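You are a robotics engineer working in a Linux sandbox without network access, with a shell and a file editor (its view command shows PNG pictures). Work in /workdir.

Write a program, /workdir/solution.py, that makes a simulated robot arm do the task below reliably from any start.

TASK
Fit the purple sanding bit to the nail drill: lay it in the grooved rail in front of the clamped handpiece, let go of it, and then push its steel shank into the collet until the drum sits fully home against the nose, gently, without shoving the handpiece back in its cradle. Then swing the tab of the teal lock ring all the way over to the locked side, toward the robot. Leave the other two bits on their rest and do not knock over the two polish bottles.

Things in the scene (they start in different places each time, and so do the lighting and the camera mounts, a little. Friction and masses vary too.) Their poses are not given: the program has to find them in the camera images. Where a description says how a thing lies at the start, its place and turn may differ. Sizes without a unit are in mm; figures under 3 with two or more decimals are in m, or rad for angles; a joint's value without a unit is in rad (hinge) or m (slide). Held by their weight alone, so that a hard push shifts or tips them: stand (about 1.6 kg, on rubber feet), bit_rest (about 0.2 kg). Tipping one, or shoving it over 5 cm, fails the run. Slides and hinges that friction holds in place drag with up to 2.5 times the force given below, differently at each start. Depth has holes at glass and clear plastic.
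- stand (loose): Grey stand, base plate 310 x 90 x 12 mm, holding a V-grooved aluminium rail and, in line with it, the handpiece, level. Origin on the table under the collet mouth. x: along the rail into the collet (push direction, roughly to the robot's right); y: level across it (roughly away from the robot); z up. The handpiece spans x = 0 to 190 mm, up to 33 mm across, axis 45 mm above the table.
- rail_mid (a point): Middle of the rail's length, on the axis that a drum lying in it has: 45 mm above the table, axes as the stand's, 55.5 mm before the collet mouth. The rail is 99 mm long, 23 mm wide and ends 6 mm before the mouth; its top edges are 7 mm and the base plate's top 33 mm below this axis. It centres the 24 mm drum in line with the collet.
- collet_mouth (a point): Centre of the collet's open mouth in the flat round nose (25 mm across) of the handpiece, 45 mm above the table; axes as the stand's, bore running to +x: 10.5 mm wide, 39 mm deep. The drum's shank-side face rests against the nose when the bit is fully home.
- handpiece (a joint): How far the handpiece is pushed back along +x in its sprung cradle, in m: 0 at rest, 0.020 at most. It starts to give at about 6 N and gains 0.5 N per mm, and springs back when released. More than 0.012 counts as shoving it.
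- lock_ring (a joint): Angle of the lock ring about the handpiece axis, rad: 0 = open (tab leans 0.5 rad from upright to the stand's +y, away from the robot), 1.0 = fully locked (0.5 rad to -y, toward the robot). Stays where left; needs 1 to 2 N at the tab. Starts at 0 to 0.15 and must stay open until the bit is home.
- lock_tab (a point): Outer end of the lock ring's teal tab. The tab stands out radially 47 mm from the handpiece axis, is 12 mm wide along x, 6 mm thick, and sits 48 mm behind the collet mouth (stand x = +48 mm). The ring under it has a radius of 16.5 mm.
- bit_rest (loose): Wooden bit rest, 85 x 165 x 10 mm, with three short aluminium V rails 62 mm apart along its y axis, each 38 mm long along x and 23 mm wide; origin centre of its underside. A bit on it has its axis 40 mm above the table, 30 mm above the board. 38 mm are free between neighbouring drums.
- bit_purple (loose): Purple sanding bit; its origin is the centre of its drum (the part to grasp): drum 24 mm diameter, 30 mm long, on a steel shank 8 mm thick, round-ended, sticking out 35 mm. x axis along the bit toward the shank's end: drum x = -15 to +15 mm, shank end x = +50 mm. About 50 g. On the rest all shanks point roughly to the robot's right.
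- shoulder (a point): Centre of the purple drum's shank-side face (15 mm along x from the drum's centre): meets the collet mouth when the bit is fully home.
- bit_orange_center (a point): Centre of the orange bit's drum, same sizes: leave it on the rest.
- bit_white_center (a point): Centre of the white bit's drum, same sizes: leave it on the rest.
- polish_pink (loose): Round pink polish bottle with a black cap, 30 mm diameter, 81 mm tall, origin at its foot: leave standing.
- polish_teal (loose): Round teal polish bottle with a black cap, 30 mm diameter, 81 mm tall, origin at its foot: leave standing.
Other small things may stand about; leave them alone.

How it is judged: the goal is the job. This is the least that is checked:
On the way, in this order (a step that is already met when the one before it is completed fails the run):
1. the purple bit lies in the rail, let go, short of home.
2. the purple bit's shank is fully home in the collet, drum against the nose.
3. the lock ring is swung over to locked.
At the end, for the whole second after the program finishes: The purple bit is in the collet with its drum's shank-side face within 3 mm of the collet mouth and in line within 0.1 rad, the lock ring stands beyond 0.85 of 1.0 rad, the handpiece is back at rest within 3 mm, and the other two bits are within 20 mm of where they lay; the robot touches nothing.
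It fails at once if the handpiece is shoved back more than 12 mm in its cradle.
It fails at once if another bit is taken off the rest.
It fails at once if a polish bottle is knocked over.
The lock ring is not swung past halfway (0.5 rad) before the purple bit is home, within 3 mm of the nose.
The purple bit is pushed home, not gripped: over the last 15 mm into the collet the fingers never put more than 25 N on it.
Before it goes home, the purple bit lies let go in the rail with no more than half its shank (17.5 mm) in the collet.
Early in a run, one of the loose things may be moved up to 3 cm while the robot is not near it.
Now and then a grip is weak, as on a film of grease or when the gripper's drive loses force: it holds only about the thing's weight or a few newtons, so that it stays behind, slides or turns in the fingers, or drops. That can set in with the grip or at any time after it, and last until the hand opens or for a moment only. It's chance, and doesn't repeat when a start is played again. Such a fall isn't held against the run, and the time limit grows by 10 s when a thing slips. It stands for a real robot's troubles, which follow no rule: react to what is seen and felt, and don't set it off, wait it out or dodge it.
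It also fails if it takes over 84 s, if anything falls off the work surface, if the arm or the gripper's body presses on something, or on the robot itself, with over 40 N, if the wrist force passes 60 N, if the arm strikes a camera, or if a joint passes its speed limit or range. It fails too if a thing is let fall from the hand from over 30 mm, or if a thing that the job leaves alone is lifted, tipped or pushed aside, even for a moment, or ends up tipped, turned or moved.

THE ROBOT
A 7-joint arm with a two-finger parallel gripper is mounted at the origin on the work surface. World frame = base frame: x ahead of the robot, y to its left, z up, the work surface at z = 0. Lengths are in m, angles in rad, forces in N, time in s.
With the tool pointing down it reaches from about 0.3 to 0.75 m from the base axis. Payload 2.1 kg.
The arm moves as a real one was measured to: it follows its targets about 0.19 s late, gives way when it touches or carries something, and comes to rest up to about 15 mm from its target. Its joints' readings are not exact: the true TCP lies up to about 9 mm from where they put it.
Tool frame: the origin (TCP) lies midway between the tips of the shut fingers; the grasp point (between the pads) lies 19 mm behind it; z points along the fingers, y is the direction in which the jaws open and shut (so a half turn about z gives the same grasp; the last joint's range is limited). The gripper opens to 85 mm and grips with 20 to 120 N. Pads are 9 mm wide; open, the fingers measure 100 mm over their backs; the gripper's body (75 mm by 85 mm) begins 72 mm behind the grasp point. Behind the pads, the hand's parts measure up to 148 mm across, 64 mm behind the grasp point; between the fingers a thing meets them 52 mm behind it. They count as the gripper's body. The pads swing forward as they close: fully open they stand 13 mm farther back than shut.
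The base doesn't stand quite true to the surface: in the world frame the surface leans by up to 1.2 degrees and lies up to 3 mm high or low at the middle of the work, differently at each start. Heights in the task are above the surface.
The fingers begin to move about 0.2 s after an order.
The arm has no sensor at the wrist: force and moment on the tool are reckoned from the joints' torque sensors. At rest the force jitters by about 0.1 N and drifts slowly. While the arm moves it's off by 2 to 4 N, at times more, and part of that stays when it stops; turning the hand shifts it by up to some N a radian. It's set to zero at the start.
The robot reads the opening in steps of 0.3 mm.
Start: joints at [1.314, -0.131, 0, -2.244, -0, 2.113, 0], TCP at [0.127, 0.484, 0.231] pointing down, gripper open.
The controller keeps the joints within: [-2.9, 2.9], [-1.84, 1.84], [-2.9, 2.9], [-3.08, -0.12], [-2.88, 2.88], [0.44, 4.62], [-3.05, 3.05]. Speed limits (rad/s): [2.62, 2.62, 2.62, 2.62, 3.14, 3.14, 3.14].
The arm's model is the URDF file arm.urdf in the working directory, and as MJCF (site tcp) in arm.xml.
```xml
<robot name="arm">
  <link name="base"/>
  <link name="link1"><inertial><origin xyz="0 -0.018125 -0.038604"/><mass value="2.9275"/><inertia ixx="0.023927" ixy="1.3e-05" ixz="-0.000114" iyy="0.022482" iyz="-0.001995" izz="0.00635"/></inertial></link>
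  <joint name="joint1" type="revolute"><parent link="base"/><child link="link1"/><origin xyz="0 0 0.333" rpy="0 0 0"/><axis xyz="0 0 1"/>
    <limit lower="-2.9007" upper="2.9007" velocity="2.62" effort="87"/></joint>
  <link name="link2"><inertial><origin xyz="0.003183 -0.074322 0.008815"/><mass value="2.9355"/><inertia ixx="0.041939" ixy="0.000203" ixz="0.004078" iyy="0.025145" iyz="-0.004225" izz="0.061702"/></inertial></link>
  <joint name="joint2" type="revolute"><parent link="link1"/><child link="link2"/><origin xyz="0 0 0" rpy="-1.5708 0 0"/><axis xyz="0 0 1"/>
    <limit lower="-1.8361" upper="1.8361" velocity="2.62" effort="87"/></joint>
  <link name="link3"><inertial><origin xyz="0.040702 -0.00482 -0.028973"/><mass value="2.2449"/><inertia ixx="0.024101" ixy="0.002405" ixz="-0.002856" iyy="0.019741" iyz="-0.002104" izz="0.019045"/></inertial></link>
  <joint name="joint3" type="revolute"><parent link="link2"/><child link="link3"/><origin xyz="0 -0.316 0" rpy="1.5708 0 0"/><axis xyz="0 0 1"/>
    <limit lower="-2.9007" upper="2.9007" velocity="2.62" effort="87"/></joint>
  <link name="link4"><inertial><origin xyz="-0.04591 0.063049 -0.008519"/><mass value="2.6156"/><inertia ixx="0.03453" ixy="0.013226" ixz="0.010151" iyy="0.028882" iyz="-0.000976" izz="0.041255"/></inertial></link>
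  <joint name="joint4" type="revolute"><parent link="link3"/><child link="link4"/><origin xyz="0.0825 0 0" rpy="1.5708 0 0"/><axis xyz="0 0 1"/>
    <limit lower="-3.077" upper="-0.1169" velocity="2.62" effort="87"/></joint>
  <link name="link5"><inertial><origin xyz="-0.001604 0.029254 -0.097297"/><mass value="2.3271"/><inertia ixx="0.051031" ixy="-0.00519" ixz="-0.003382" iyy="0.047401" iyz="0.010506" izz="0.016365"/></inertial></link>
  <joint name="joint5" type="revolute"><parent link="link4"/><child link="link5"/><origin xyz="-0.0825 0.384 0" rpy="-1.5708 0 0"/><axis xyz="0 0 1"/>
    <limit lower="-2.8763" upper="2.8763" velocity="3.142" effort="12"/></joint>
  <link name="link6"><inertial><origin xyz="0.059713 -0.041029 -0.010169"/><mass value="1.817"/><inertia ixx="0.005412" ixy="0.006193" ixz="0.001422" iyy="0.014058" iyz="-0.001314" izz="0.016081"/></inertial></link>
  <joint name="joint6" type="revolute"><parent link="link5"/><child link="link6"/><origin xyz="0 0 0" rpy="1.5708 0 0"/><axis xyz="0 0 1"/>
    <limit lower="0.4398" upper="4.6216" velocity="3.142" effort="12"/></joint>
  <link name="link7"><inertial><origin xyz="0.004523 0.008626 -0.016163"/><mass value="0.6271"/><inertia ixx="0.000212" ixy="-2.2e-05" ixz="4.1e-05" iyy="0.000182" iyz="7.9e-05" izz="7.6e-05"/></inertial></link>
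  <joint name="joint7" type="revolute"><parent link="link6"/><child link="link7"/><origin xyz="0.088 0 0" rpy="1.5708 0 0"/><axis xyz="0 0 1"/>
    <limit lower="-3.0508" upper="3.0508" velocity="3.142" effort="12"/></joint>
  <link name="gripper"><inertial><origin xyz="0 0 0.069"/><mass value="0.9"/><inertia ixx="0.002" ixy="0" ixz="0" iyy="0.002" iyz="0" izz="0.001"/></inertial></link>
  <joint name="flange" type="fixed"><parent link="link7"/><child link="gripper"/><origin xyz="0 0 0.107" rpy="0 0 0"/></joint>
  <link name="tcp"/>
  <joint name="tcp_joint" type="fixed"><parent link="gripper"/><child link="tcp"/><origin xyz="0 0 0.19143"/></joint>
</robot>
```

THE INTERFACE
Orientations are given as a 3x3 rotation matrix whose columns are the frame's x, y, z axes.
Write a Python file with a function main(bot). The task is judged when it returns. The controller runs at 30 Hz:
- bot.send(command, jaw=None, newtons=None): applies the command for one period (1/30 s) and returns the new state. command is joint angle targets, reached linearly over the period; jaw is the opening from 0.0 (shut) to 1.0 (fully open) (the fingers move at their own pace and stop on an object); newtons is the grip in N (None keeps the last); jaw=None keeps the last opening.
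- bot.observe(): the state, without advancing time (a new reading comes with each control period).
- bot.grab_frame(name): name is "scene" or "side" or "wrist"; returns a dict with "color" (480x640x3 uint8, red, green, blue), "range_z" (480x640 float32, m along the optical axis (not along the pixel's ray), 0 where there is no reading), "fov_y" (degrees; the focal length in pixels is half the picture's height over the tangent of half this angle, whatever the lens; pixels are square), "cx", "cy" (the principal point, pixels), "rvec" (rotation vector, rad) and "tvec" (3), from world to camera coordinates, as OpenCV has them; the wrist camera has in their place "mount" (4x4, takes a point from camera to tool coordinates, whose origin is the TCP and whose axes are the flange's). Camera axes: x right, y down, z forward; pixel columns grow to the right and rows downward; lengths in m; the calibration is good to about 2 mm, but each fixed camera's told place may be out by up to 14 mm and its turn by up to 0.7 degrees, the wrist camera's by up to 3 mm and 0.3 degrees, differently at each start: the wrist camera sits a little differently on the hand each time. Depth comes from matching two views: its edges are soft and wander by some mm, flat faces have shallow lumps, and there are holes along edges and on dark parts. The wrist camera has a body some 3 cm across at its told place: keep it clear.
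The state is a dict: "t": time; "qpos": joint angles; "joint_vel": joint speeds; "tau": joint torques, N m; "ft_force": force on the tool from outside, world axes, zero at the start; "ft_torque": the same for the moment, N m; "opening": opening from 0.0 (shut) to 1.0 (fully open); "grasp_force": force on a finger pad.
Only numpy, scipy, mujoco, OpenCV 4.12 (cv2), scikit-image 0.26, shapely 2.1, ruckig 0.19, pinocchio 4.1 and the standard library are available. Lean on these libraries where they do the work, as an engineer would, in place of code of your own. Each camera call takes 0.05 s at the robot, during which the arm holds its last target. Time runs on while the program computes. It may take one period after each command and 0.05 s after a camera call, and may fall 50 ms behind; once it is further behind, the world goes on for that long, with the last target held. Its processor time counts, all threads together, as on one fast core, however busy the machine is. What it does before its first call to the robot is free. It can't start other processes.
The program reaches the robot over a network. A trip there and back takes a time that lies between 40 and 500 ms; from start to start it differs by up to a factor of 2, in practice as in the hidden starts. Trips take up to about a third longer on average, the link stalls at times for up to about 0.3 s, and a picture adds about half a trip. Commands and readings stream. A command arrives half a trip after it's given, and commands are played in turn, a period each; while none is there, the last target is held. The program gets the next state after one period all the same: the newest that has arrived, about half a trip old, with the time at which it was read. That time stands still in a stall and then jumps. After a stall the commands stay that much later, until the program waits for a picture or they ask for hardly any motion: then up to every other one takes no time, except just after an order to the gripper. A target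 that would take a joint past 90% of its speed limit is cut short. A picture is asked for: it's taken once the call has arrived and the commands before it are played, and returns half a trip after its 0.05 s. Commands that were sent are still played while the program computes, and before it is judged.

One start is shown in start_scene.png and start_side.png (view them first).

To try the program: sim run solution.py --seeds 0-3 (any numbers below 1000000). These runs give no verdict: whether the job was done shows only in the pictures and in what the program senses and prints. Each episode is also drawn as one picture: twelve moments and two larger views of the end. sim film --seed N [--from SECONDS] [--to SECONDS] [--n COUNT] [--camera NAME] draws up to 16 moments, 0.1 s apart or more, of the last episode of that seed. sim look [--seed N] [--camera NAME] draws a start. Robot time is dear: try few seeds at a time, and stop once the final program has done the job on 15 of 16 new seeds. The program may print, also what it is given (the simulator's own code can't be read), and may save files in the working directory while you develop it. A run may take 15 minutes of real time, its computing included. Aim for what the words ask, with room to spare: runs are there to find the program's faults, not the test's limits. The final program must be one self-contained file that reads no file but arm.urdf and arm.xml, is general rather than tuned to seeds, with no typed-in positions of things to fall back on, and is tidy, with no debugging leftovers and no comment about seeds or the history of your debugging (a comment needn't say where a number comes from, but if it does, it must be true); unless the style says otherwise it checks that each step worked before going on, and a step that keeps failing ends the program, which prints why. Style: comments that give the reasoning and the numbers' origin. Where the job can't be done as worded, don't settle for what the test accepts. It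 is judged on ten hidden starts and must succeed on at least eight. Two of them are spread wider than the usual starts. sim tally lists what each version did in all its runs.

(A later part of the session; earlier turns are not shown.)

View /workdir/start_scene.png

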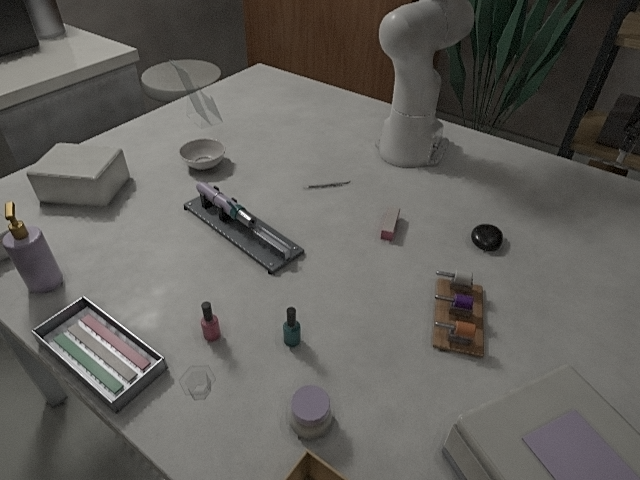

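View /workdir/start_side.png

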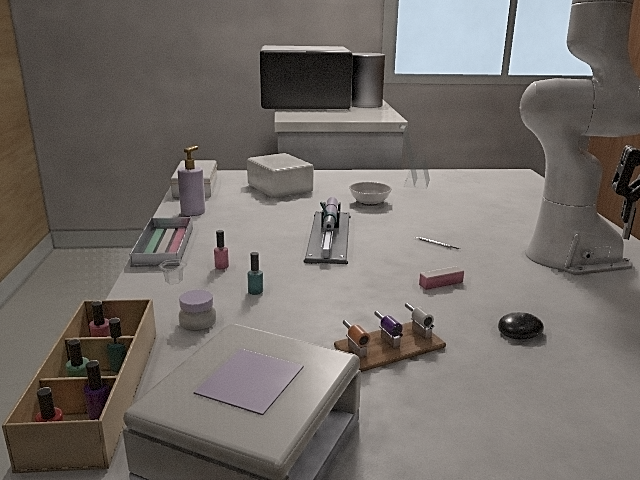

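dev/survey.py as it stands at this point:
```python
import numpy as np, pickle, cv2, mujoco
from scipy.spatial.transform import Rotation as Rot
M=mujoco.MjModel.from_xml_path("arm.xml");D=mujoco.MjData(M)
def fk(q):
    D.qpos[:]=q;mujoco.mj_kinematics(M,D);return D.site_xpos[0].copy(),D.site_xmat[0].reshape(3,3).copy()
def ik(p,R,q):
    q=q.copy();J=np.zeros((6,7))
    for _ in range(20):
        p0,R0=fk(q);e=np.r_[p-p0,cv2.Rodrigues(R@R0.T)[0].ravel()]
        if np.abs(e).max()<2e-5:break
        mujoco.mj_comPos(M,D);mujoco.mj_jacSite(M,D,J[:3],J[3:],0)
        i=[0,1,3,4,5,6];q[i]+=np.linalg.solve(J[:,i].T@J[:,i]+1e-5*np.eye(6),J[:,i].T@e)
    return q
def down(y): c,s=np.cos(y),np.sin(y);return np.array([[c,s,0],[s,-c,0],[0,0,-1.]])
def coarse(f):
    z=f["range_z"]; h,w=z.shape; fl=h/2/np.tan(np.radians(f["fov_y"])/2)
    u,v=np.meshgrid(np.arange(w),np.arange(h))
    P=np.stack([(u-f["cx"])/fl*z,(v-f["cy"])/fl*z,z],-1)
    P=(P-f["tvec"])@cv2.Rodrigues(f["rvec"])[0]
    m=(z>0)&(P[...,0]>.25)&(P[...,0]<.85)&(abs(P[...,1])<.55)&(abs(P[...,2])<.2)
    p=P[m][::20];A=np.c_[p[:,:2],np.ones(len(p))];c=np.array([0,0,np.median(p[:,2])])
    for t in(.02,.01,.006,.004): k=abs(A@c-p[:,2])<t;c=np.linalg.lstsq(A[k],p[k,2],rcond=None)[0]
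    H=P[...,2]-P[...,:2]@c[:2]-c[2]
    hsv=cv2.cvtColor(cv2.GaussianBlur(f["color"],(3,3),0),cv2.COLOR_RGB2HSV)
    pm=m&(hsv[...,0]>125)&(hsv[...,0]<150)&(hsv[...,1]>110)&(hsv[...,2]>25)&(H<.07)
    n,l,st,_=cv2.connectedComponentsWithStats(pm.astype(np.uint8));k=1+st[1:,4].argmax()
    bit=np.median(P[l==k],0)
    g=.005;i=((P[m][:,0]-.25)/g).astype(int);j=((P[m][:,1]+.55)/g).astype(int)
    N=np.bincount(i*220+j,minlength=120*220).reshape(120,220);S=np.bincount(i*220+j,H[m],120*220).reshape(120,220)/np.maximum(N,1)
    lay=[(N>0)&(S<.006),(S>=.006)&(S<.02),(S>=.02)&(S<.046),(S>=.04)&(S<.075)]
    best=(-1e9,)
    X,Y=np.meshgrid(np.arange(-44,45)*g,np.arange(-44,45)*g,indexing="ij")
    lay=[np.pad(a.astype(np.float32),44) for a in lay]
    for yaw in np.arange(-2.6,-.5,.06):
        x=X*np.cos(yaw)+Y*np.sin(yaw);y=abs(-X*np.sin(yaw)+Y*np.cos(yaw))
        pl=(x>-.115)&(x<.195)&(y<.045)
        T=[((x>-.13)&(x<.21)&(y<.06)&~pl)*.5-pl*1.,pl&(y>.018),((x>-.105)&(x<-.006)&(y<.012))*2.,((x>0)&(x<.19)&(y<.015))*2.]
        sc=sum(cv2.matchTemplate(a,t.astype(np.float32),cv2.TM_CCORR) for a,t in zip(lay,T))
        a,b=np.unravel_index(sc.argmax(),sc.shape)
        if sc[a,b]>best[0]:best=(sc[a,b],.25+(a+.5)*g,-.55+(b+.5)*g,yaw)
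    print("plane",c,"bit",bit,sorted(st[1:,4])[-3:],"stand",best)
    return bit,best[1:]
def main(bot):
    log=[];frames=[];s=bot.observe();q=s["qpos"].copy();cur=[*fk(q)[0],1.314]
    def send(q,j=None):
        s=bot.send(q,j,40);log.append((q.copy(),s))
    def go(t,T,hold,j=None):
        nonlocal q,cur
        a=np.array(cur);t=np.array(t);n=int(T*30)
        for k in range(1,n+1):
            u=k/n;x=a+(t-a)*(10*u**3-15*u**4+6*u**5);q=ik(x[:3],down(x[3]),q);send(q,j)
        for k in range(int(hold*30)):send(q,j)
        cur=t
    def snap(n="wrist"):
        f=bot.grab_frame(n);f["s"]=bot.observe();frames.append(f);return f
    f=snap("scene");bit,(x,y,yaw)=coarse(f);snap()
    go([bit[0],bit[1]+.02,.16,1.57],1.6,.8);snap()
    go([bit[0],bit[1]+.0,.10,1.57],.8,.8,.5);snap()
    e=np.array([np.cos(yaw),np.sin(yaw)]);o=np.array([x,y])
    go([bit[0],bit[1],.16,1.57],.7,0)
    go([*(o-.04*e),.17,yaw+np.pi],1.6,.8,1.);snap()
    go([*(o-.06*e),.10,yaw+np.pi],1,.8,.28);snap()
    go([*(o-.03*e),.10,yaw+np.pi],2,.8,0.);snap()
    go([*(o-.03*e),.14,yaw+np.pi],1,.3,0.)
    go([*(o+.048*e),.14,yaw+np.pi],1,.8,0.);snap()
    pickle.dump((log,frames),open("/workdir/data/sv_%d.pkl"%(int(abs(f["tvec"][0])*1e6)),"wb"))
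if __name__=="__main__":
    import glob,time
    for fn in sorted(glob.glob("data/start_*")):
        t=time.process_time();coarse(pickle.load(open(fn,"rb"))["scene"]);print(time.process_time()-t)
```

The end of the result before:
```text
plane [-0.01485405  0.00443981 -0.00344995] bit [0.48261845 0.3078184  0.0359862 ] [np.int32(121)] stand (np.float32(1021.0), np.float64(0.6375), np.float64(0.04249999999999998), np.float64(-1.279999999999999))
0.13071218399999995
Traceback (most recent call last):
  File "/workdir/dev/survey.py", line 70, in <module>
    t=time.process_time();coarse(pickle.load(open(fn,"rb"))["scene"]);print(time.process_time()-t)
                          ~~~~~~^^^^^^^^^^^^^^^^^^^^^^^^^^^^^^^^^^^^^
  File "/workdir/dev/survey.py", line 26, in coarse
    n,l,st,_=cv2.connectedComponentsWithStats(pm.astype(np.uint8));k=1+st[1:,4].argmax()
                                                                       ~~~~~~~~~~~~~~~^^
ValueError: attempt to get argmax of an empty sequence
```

```bash
cd /workdir; cat > /tmp/a.py <<'E'
import pickle,cv2,numpy as np,glob
o=[]
for fn in sorted(glob.glob("data/start_*")):
    d=pickle.load(open(fn,"rb"));o.append(np.vstack([d[n]["color"][...,::-1] for n in("scene","side")]))
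cv2.imwrite("pics/w.png",np.hstack(o))
E
python /tmp/a.py
```

View /workdir/pics/w.png

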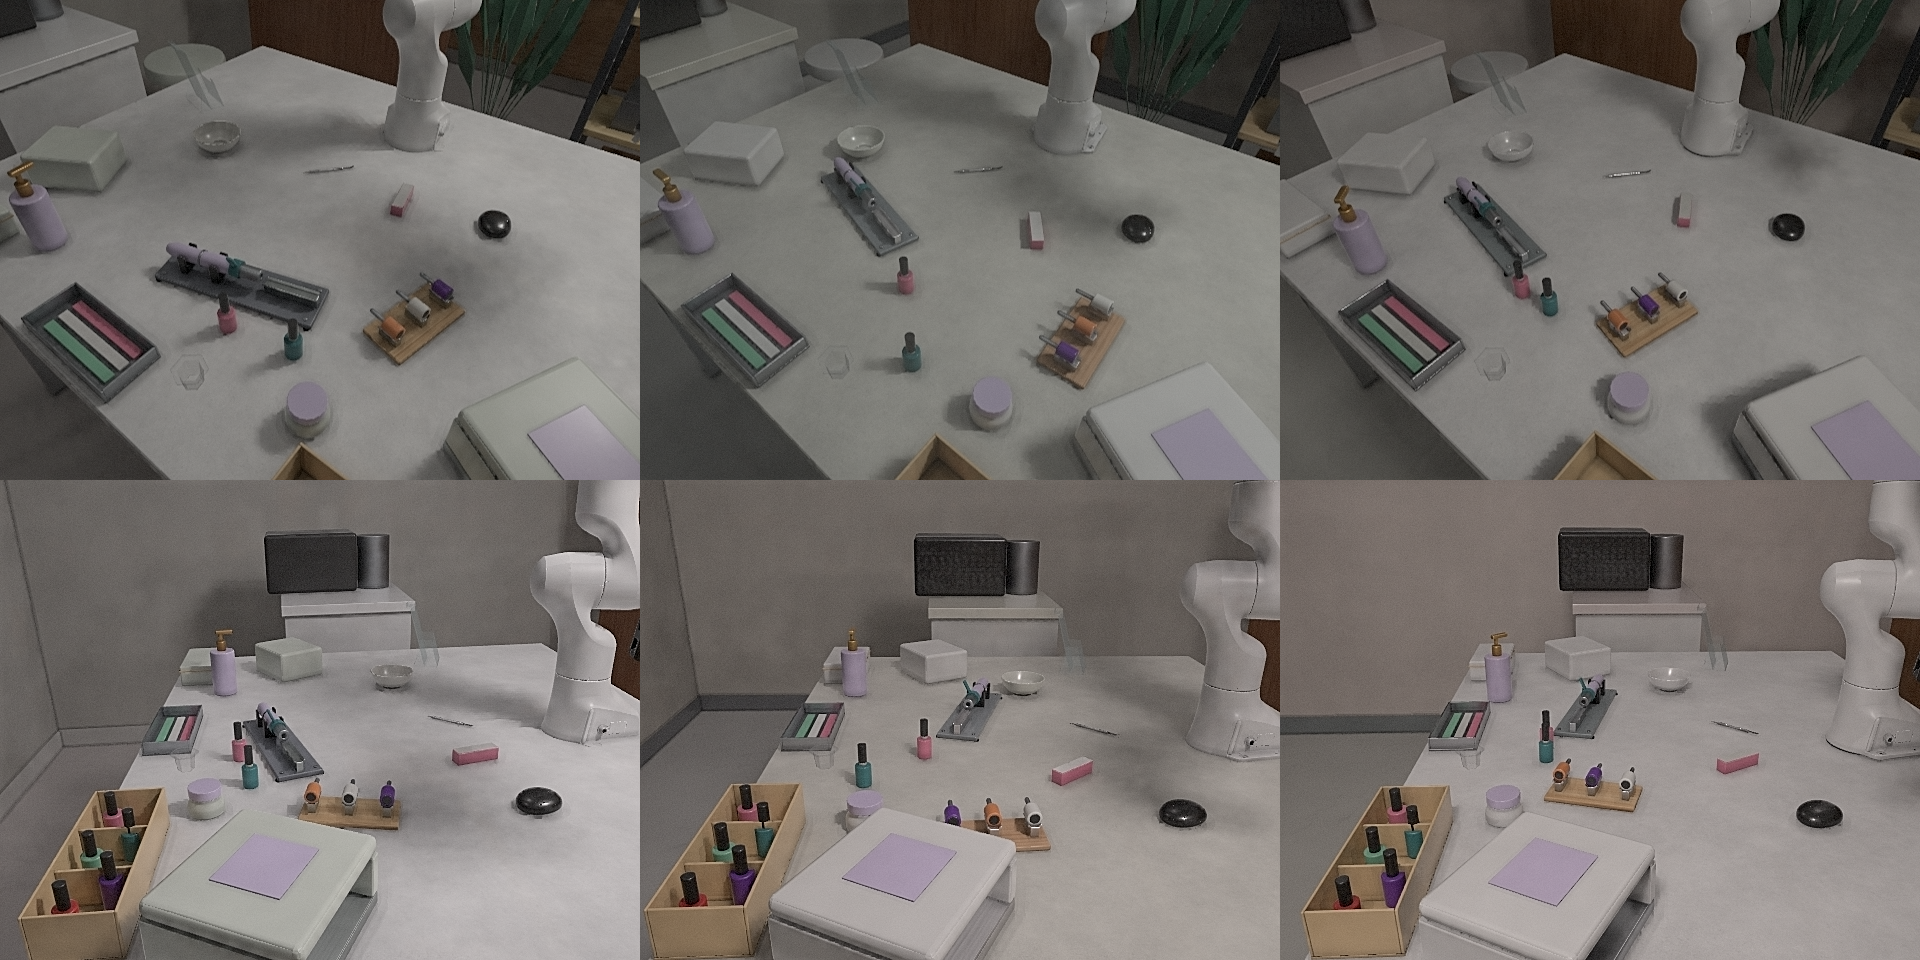

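```bash
cd /workdir; cat > /tmp/a.py <<'E'
import pickle,cv2,numpy as np,glob
for fn,pts in zip(sorted(glob.glob("data/start_*")),[[(442,290),(308,402),(293,348),(178,250)],[(427,351),(352,396),(271,360),(205,168)],[(365,302),(349,390),(269,305),(186,187)]]):
    d=pickle.load(open(fn,"rb"));c=cv2.GaussianBlur(d["scene"]["color"],(3,3),0)
    g=np.median(c[150:].reshape(-1,3),0);print(g)
    h=cv2.cvtColor(c,cv2.COLOR_RGB2HSV);h2=cv2.cvtColor(np.clip(c*(128/g),0,255).astype(np.uint8),cv2.COLOR_RGB2HSV)
    for u,v in pts:print(c[v,u],h[v,u],h2[v,u],d["scene"]["range_z"][v,u])
E
python /tmp/a.py
```

```text
[131. 129. 127.]
[53 35 67] [137 122  67] [135 126  67] 0.7879578
[127 118 132] [139  27 132] [133  31 133] 0.6350208
[41 58 58] [90 75 58] [92 79 58] 0.71277237
[ 98  91 102] [139  28 102] [133  30 102] 0.8429857
[124. 124. 119.]
[76 57 93] [136  99  93] [134 107 100] 0.7176301
[130 124 137] [134  24 137] [129  33 147] 0.6651715
[53 67 65] [86 53 67] [90 55 69] 0.7218087
[114 109 120] [134  23 120] [129  34 129] 1.0542963
[125. 122. 120.]
[65 41 83] [137 129  83] [135 130  88] 0.79600155
[124 115 127] [143  24 127] [132  28 135] 0.6715562
[48 74 74] [90 90 74] [91 95 78] 0.81773275
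[107  99 110] [142  25 110] [133  31 117] 1.0397122
```

```bash
cd /workdir; sed -i 's/hsv\[...,1\]>110/hsv[...,1]>70/; s/hsv\[...,0\]<150/hsv[...,0]<146/' dev/survey.py; python dev/survey.py && sim run dev/survey.py --seeds 0-2
cat > /tmp/a.py <<'E'
import pickle,cv2,numpy as np,glob
for i,fn in enumerate(sorted(glob.glob("data/sv_*"))):
    log,fr=pickle.load(open(fn,"rb"));c=[f["color"][...,::-1] for f in fr[2:]]
    cv2.imwrite(f"pics/sv{i}.png",np.vstack([np.hstack(c[:3]),np.hstack(c[3:6])]))
E
python /tmp/a.py
```

View /workdir/pics/sv0.png

View /workdir/pics/sv1.png

```text
plane [-0.01485405  0.00443981 -0.00344995] bit [0.48080414 0.30932299 0.03578282] [np.int32(203)] stand (np.float32(1021.0), np.float64(0.6375), np.float64(0.04249999999999998), np.float64(-1.279999999999999))
0.13773154399999998
plane [-0.00842791  0.01916098  0.01791924] bit [0.59613016 0.35356697 0.06939199] [np.int32(202)] stand (np.float32(1149.4999), np.float64(0.5325), np.float64(-0.14750000000000002), np.float64(-1.8799999999999994))
0.10478346400000005
plane [ 0.00321041  0.02469173 -0.01715383] bit [0.59126694 0.22060964 0.03788254] [np.int32(173)] stand (np.float32(1142.4999), np.float64(0.5975), np.float64(-0.14750000000000002), np.float64(-1.8199999999999994))
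0.10262630000000006
seed 0: ran (18.66 s, 0.11 s of it while the program computed)
  peaks (forces smoothed over 0.04 s; joint_speed as a share of its limit): {'wrist_N': 1.84, 'joint_speed': 0.39}
  printed:
    plane [-0.00842791  0.01916098  0.01791924] bit [0.59613016 0.35356697 0.06939199] [np.int32(202)] stand (np.float32(1149.4999), np.float64(0.5325), np.float64(-0.14750000000000002), np.float64(-1.8799999999999994))
seed 1: ran (18.32 s, 0.12 s of it while the program computed)
  peaks (forces smoothed over 0.04 s; joint_speed as a share of its limit): {'wrist_N': 1.54, 'joint_speed': 0.37}
  printed:
    plane [-0.01485405  0.00443981 -0.00344995] bit [0.48080414 0.30932299 0.03578282] [np.int32(203)] stand (np.float32(1021.0), np.float64(0.6375), np.float64(0.04249999999999998), np.float64(-1.279999999999999))
seed 2: ran (19.44 s, 0.1 s of it while the program computed)
  peaks (forces smoothed over 0.04 s; joint_speed as a share of its limit): {'wrist_N': 2.06, 'joint_speed': 0.47}
  printed:
    plane [ 0.00321041  0.02469173 -0.01715383] bit [0.59126694 0.22060964 0.03788254] [np.int32(173)] stand (np.float32(1142.4999), np.float64(0.5975), np.float64(-0.14750000000000002), np.float64(-1.8199999999999994))
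seed 0 drawn, picture: /workdir/pics/film_6_0.png
seed 1 drawn, picture: /workdir/pics/film_6_1.png
seed 2 drawn, picture: /workdir/pics/film_6_2.png
3 run
```

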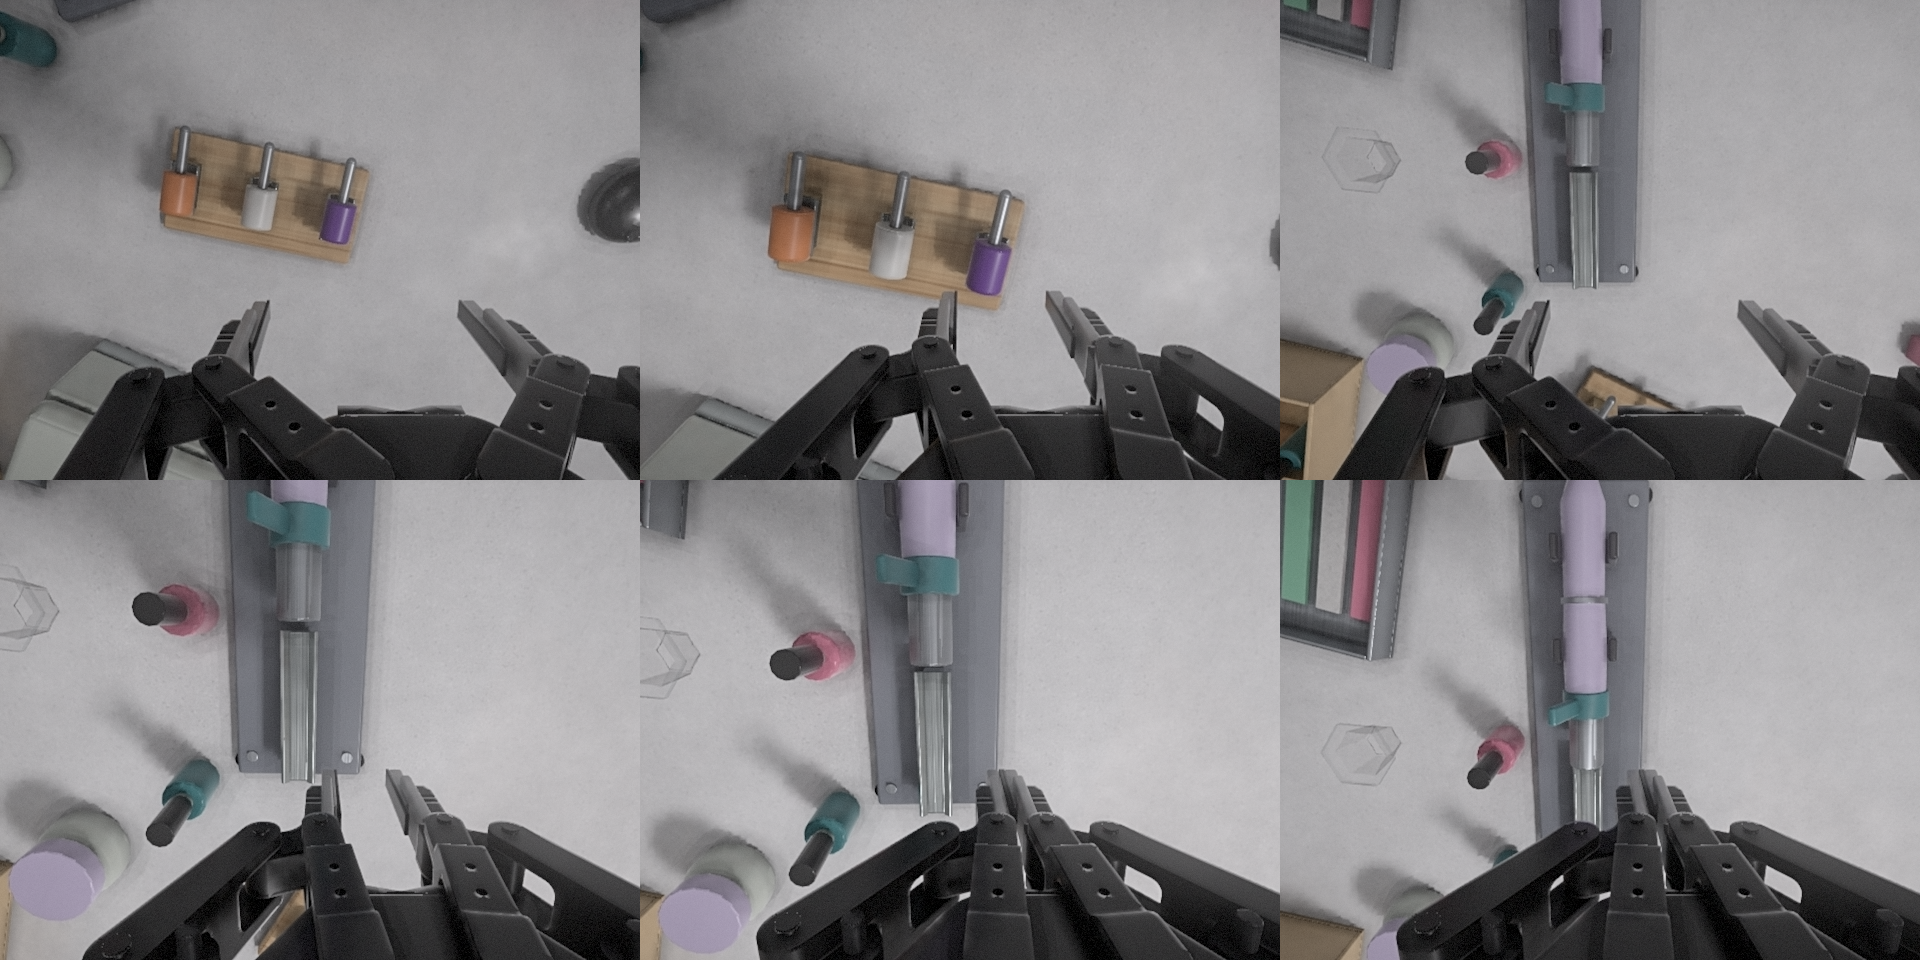

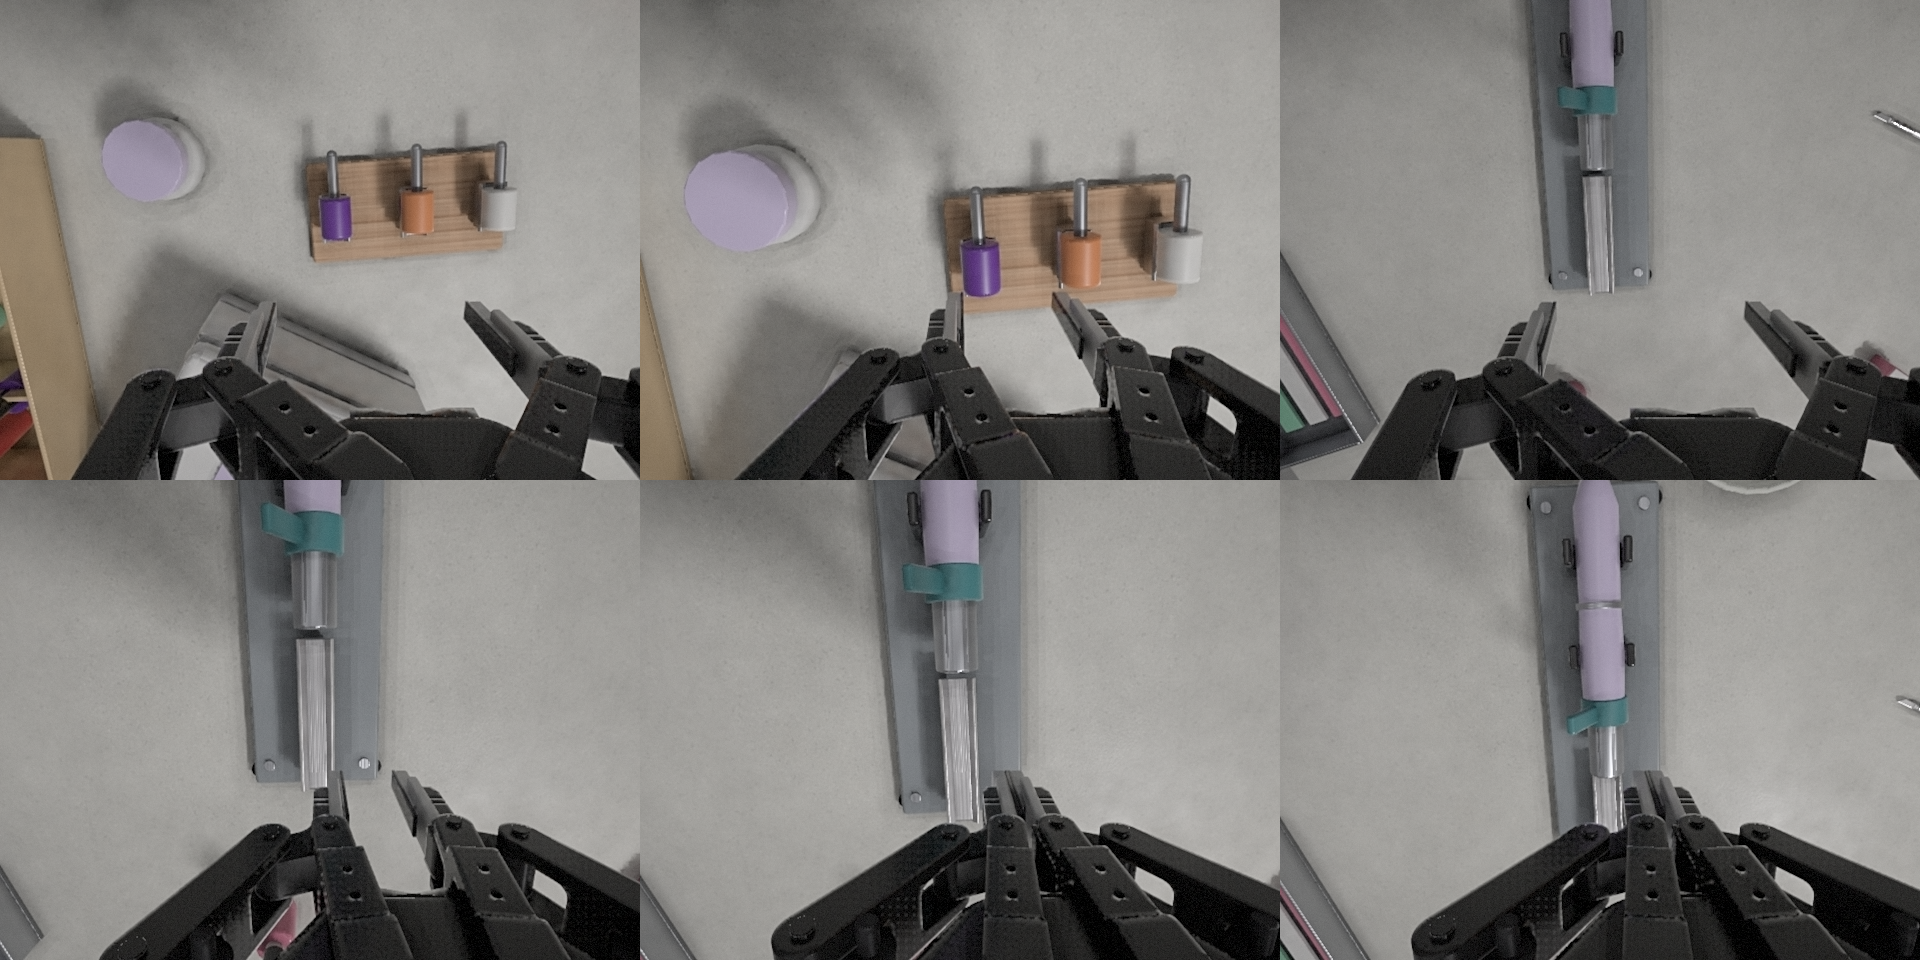

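```bash
cd /workdir; cat > dev/plot.py <<'E'
import numpy as np,cv2
def plot(t,Y,title,w=1500,h=260,lim=None):
    im=np.full((h,w,3),255,np.uint8);Y=np.array(Y).reshape(len(t),-1);lo,hi=lim or (Y.min(),Y.max()+1e-9)
    fx=lambda t_:(50+(t_-t[0])/(t[-1]-t[0])*(w-60));fy=lambda y:(h-20-(np.clip(y,lo,hi)-lo)/(hi-lo)*(h-40))
    st=10**np.floor(np.log10((hi-lo)/2));st*=(1 if (hi-lo)/st<10 else 2)
    for y in np.arange(np.ceil(lo/st)*st,hi,st):
        cv2.line(im,(50,int(fy(y))),(w,int(fy(y))),(220,)*3);cv2.putText(im,"%.3g"%round(y,6),(2,int(fy(y))),0,.4,(0,0,0))
    for x in np.arange(np.ceil(t[0]),t[-1]):
        cv2.line(im,(int(fx(x)),0),(int(fx(x)),h-15),(230,)*3);cv2.putText(im,"%d"%x,(int(fx(x)),h-3),0,.35,(0,0,0))
    for y,c in zip(Y.T,[(0,0,255),(0,160,0),(255,0,0),(0,0,0),(200,0,200),(0,180,220),(200,200,0)]):
        cv2.polylines(im,[np.c_[fx(t),fy(y)].astype(np.int32)],False,c,1,cv2.LINE_AA)
    cv2.putText(im,title,(60,14),0,.5,(0,0,0));return im
E
cat > /tmp/a.py <<'E'
import sys;sys.path.insert(0,"dev")
from survey import *;from plot import *;import glob
np.set_printoptions(precision=2,suppress=True,linewidth=150)
ims=[]
for i,fn in enumerate(sorted(glob.glob("data/sv_*"))[:2]):
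    log,fr=pickle.load(open(fn,"rb"))
    t=np.array([s["t"] for q,s in log]);qc=np.array([q for q,s in log]);qm=np.array([s["qpos"] for q,s in log])
    pc=np.array([fk(q)[0] for q in qc]);pm=np.array([fk(q)[0] for q in qm])
    ims+=[plot(t,(pc-pm)*1e3,"cmd-meas mm",lim=(-20,20)),plot(t,(qc-qm)*1e3,"q mrad",lim=(-40,40)),plot(t,[s["ft_force"] for q,s in log],"F",h=180)]
cv2.imwrite("pics/w.png",np.vstack(ims))
log,fr=pickle.load(open(fn,"rb"))
def cloud(f):
    z=f["range_z"]; h,w=z.shape; fl=h/2/np.tan(np.radians(f["fov_y"])/2)
    u,v=np.meshgrid(np.arange(w),np.arange(h))
    P=np.stack([(u-f["cx"])/fl*z,(v-f["cy"])/fl*z,z],-1)
    P=P@f["mount"][:3,:3].T+f["mount"][:3,3];p,R=fk(f["s"]["qpos"]);return P@R.T+p
for fn in sorted(glob.glob("data/sv_*")):
  log,fr=pickle.load(open(fn,"rb"));o=[]
  for f in fr[1:]:
    P=cloud(f);p=P[f["range_z"]>.2][::10];A=np.c_[p[:,:2]-[.55,0],np.ones(len(p))];c=np.array([0,0,np.median(p[:,2])])
    for t in(.02,.01,.006,.004,.003): k=abs(A@c-p[:,2])<t;c=np.linalg.lstsq(A[k],p[k,2],rcond=None)[0]
    print(c*1e3,np.std((A@c-p[:,2])[k])*1e3,fk(f["s"]["qpos"])[0]*1e3,f["s"]["opening"])
    H=P[...,2]-(P[...,:2]-[.55,0])@c[:2]-c[2]
    im=cv2.applyColorMap(np.clip((H+.005)*3000,0,255).astype(np.uint8),cv2.COLORMAP_TURBO);im[f["range_z"]==0]=0;o.append(im)
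  im=cv2.applyColorMap(np.clip((H+.004)*32000,0,255).astype(np.uint8),cv2.COLORMAP_TURBO)
cv2.imwrite("pics/d.png",np.vstack([np.hstack(o[1:4]),np.hstack(o[4:6]+[im])]))
E
python /tmp/a.py
```

View /workdir/pics/w.png

View /workdir/pics/d.png

```text
[-0.68 16.19  1.94] 0.8327108430057932 [127.04 483.82 231.81] 1.0010772833723653
[7.27 3.27 3.66] 0.7712162943917745 [476.79 325.22 158.97] 1.0010772833723653
[6.86 3.36 3.24] 0.724619461485488 [479.52 308.56  98.95] 0.5005386416861827
[ 6.21 -7.64  2.44] 0.7964046940873821 [623.14  80.01 168.22] 1.0010772833723653
[ 6.27 -6.32  2.03] 0.7336661542577012 [618.56  97.4   99.  ] 0.280152224824356
[ 6.09 -7.15  1.89] 0.7317128285886182 [622.01  73.41  99.04] 0.0
[  5.24 -10.92   1.33] 0.7867964678823306 [647.91  -3.07 138.64] 0.0
[18.3  27.54  3.81] 0.8349329651077955 [127.04 483.82 231.81] 1.0010772833723653
[28.59 12.52  2.73] 0.7820413482553833 [594.67 370.95 158.8 ] 1.0010772833723653
[28.23 12.62  2.65] 0.7244825236737112 [595.2  352.51  98.27] 0.5005386416861827
[22.01 -2.75  2.56] 0.7855190005450313 [ 547.4  -109.51  166.9 ] 1.0010772833723653
[22.57 -1.35  2.93] 0.7228815252182325 [548.17 -92.17  99.76] 0.280152224824356
[22.01 -2.38  2.63] 0.7080806691799277 [ 543.17 -115.41   99.31] 0.0
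[19.82 -5.12  1.58] 0.7501073721189166 [ 521.95 -193.62  134.26] 0.0
[15.69 30.81 -3.73] 0.8379618602880589 [127.04 483.82 231.81] 1.0010772833723653
[24.69 11.32 -0.42] 0.7805695649117932 [589.75 239.37 157.92] 1.0010772833723653
[24.37 11.38 -0.58] 0.7345141847073355 [589.82 220.09  98.71] 0.5005386416861827
[19.86  0.19 -2.57] 0.8075109899029322 [ 605.62 -108.23  166.8 ] 1.0010772833723653
[20.34  1.34 -2.42] 0.7375518993164311 [609.78 -90.76  99.09] 0.280152224824356
[19.77  0.57 -2.73] 0.7369046699480467 [ 605.7  -114.91   99.09] 0.0
[17.8  -2.07 -3.78] 0.7700062141017507 [ 587.77 -193.11  134.06] 0.0
```

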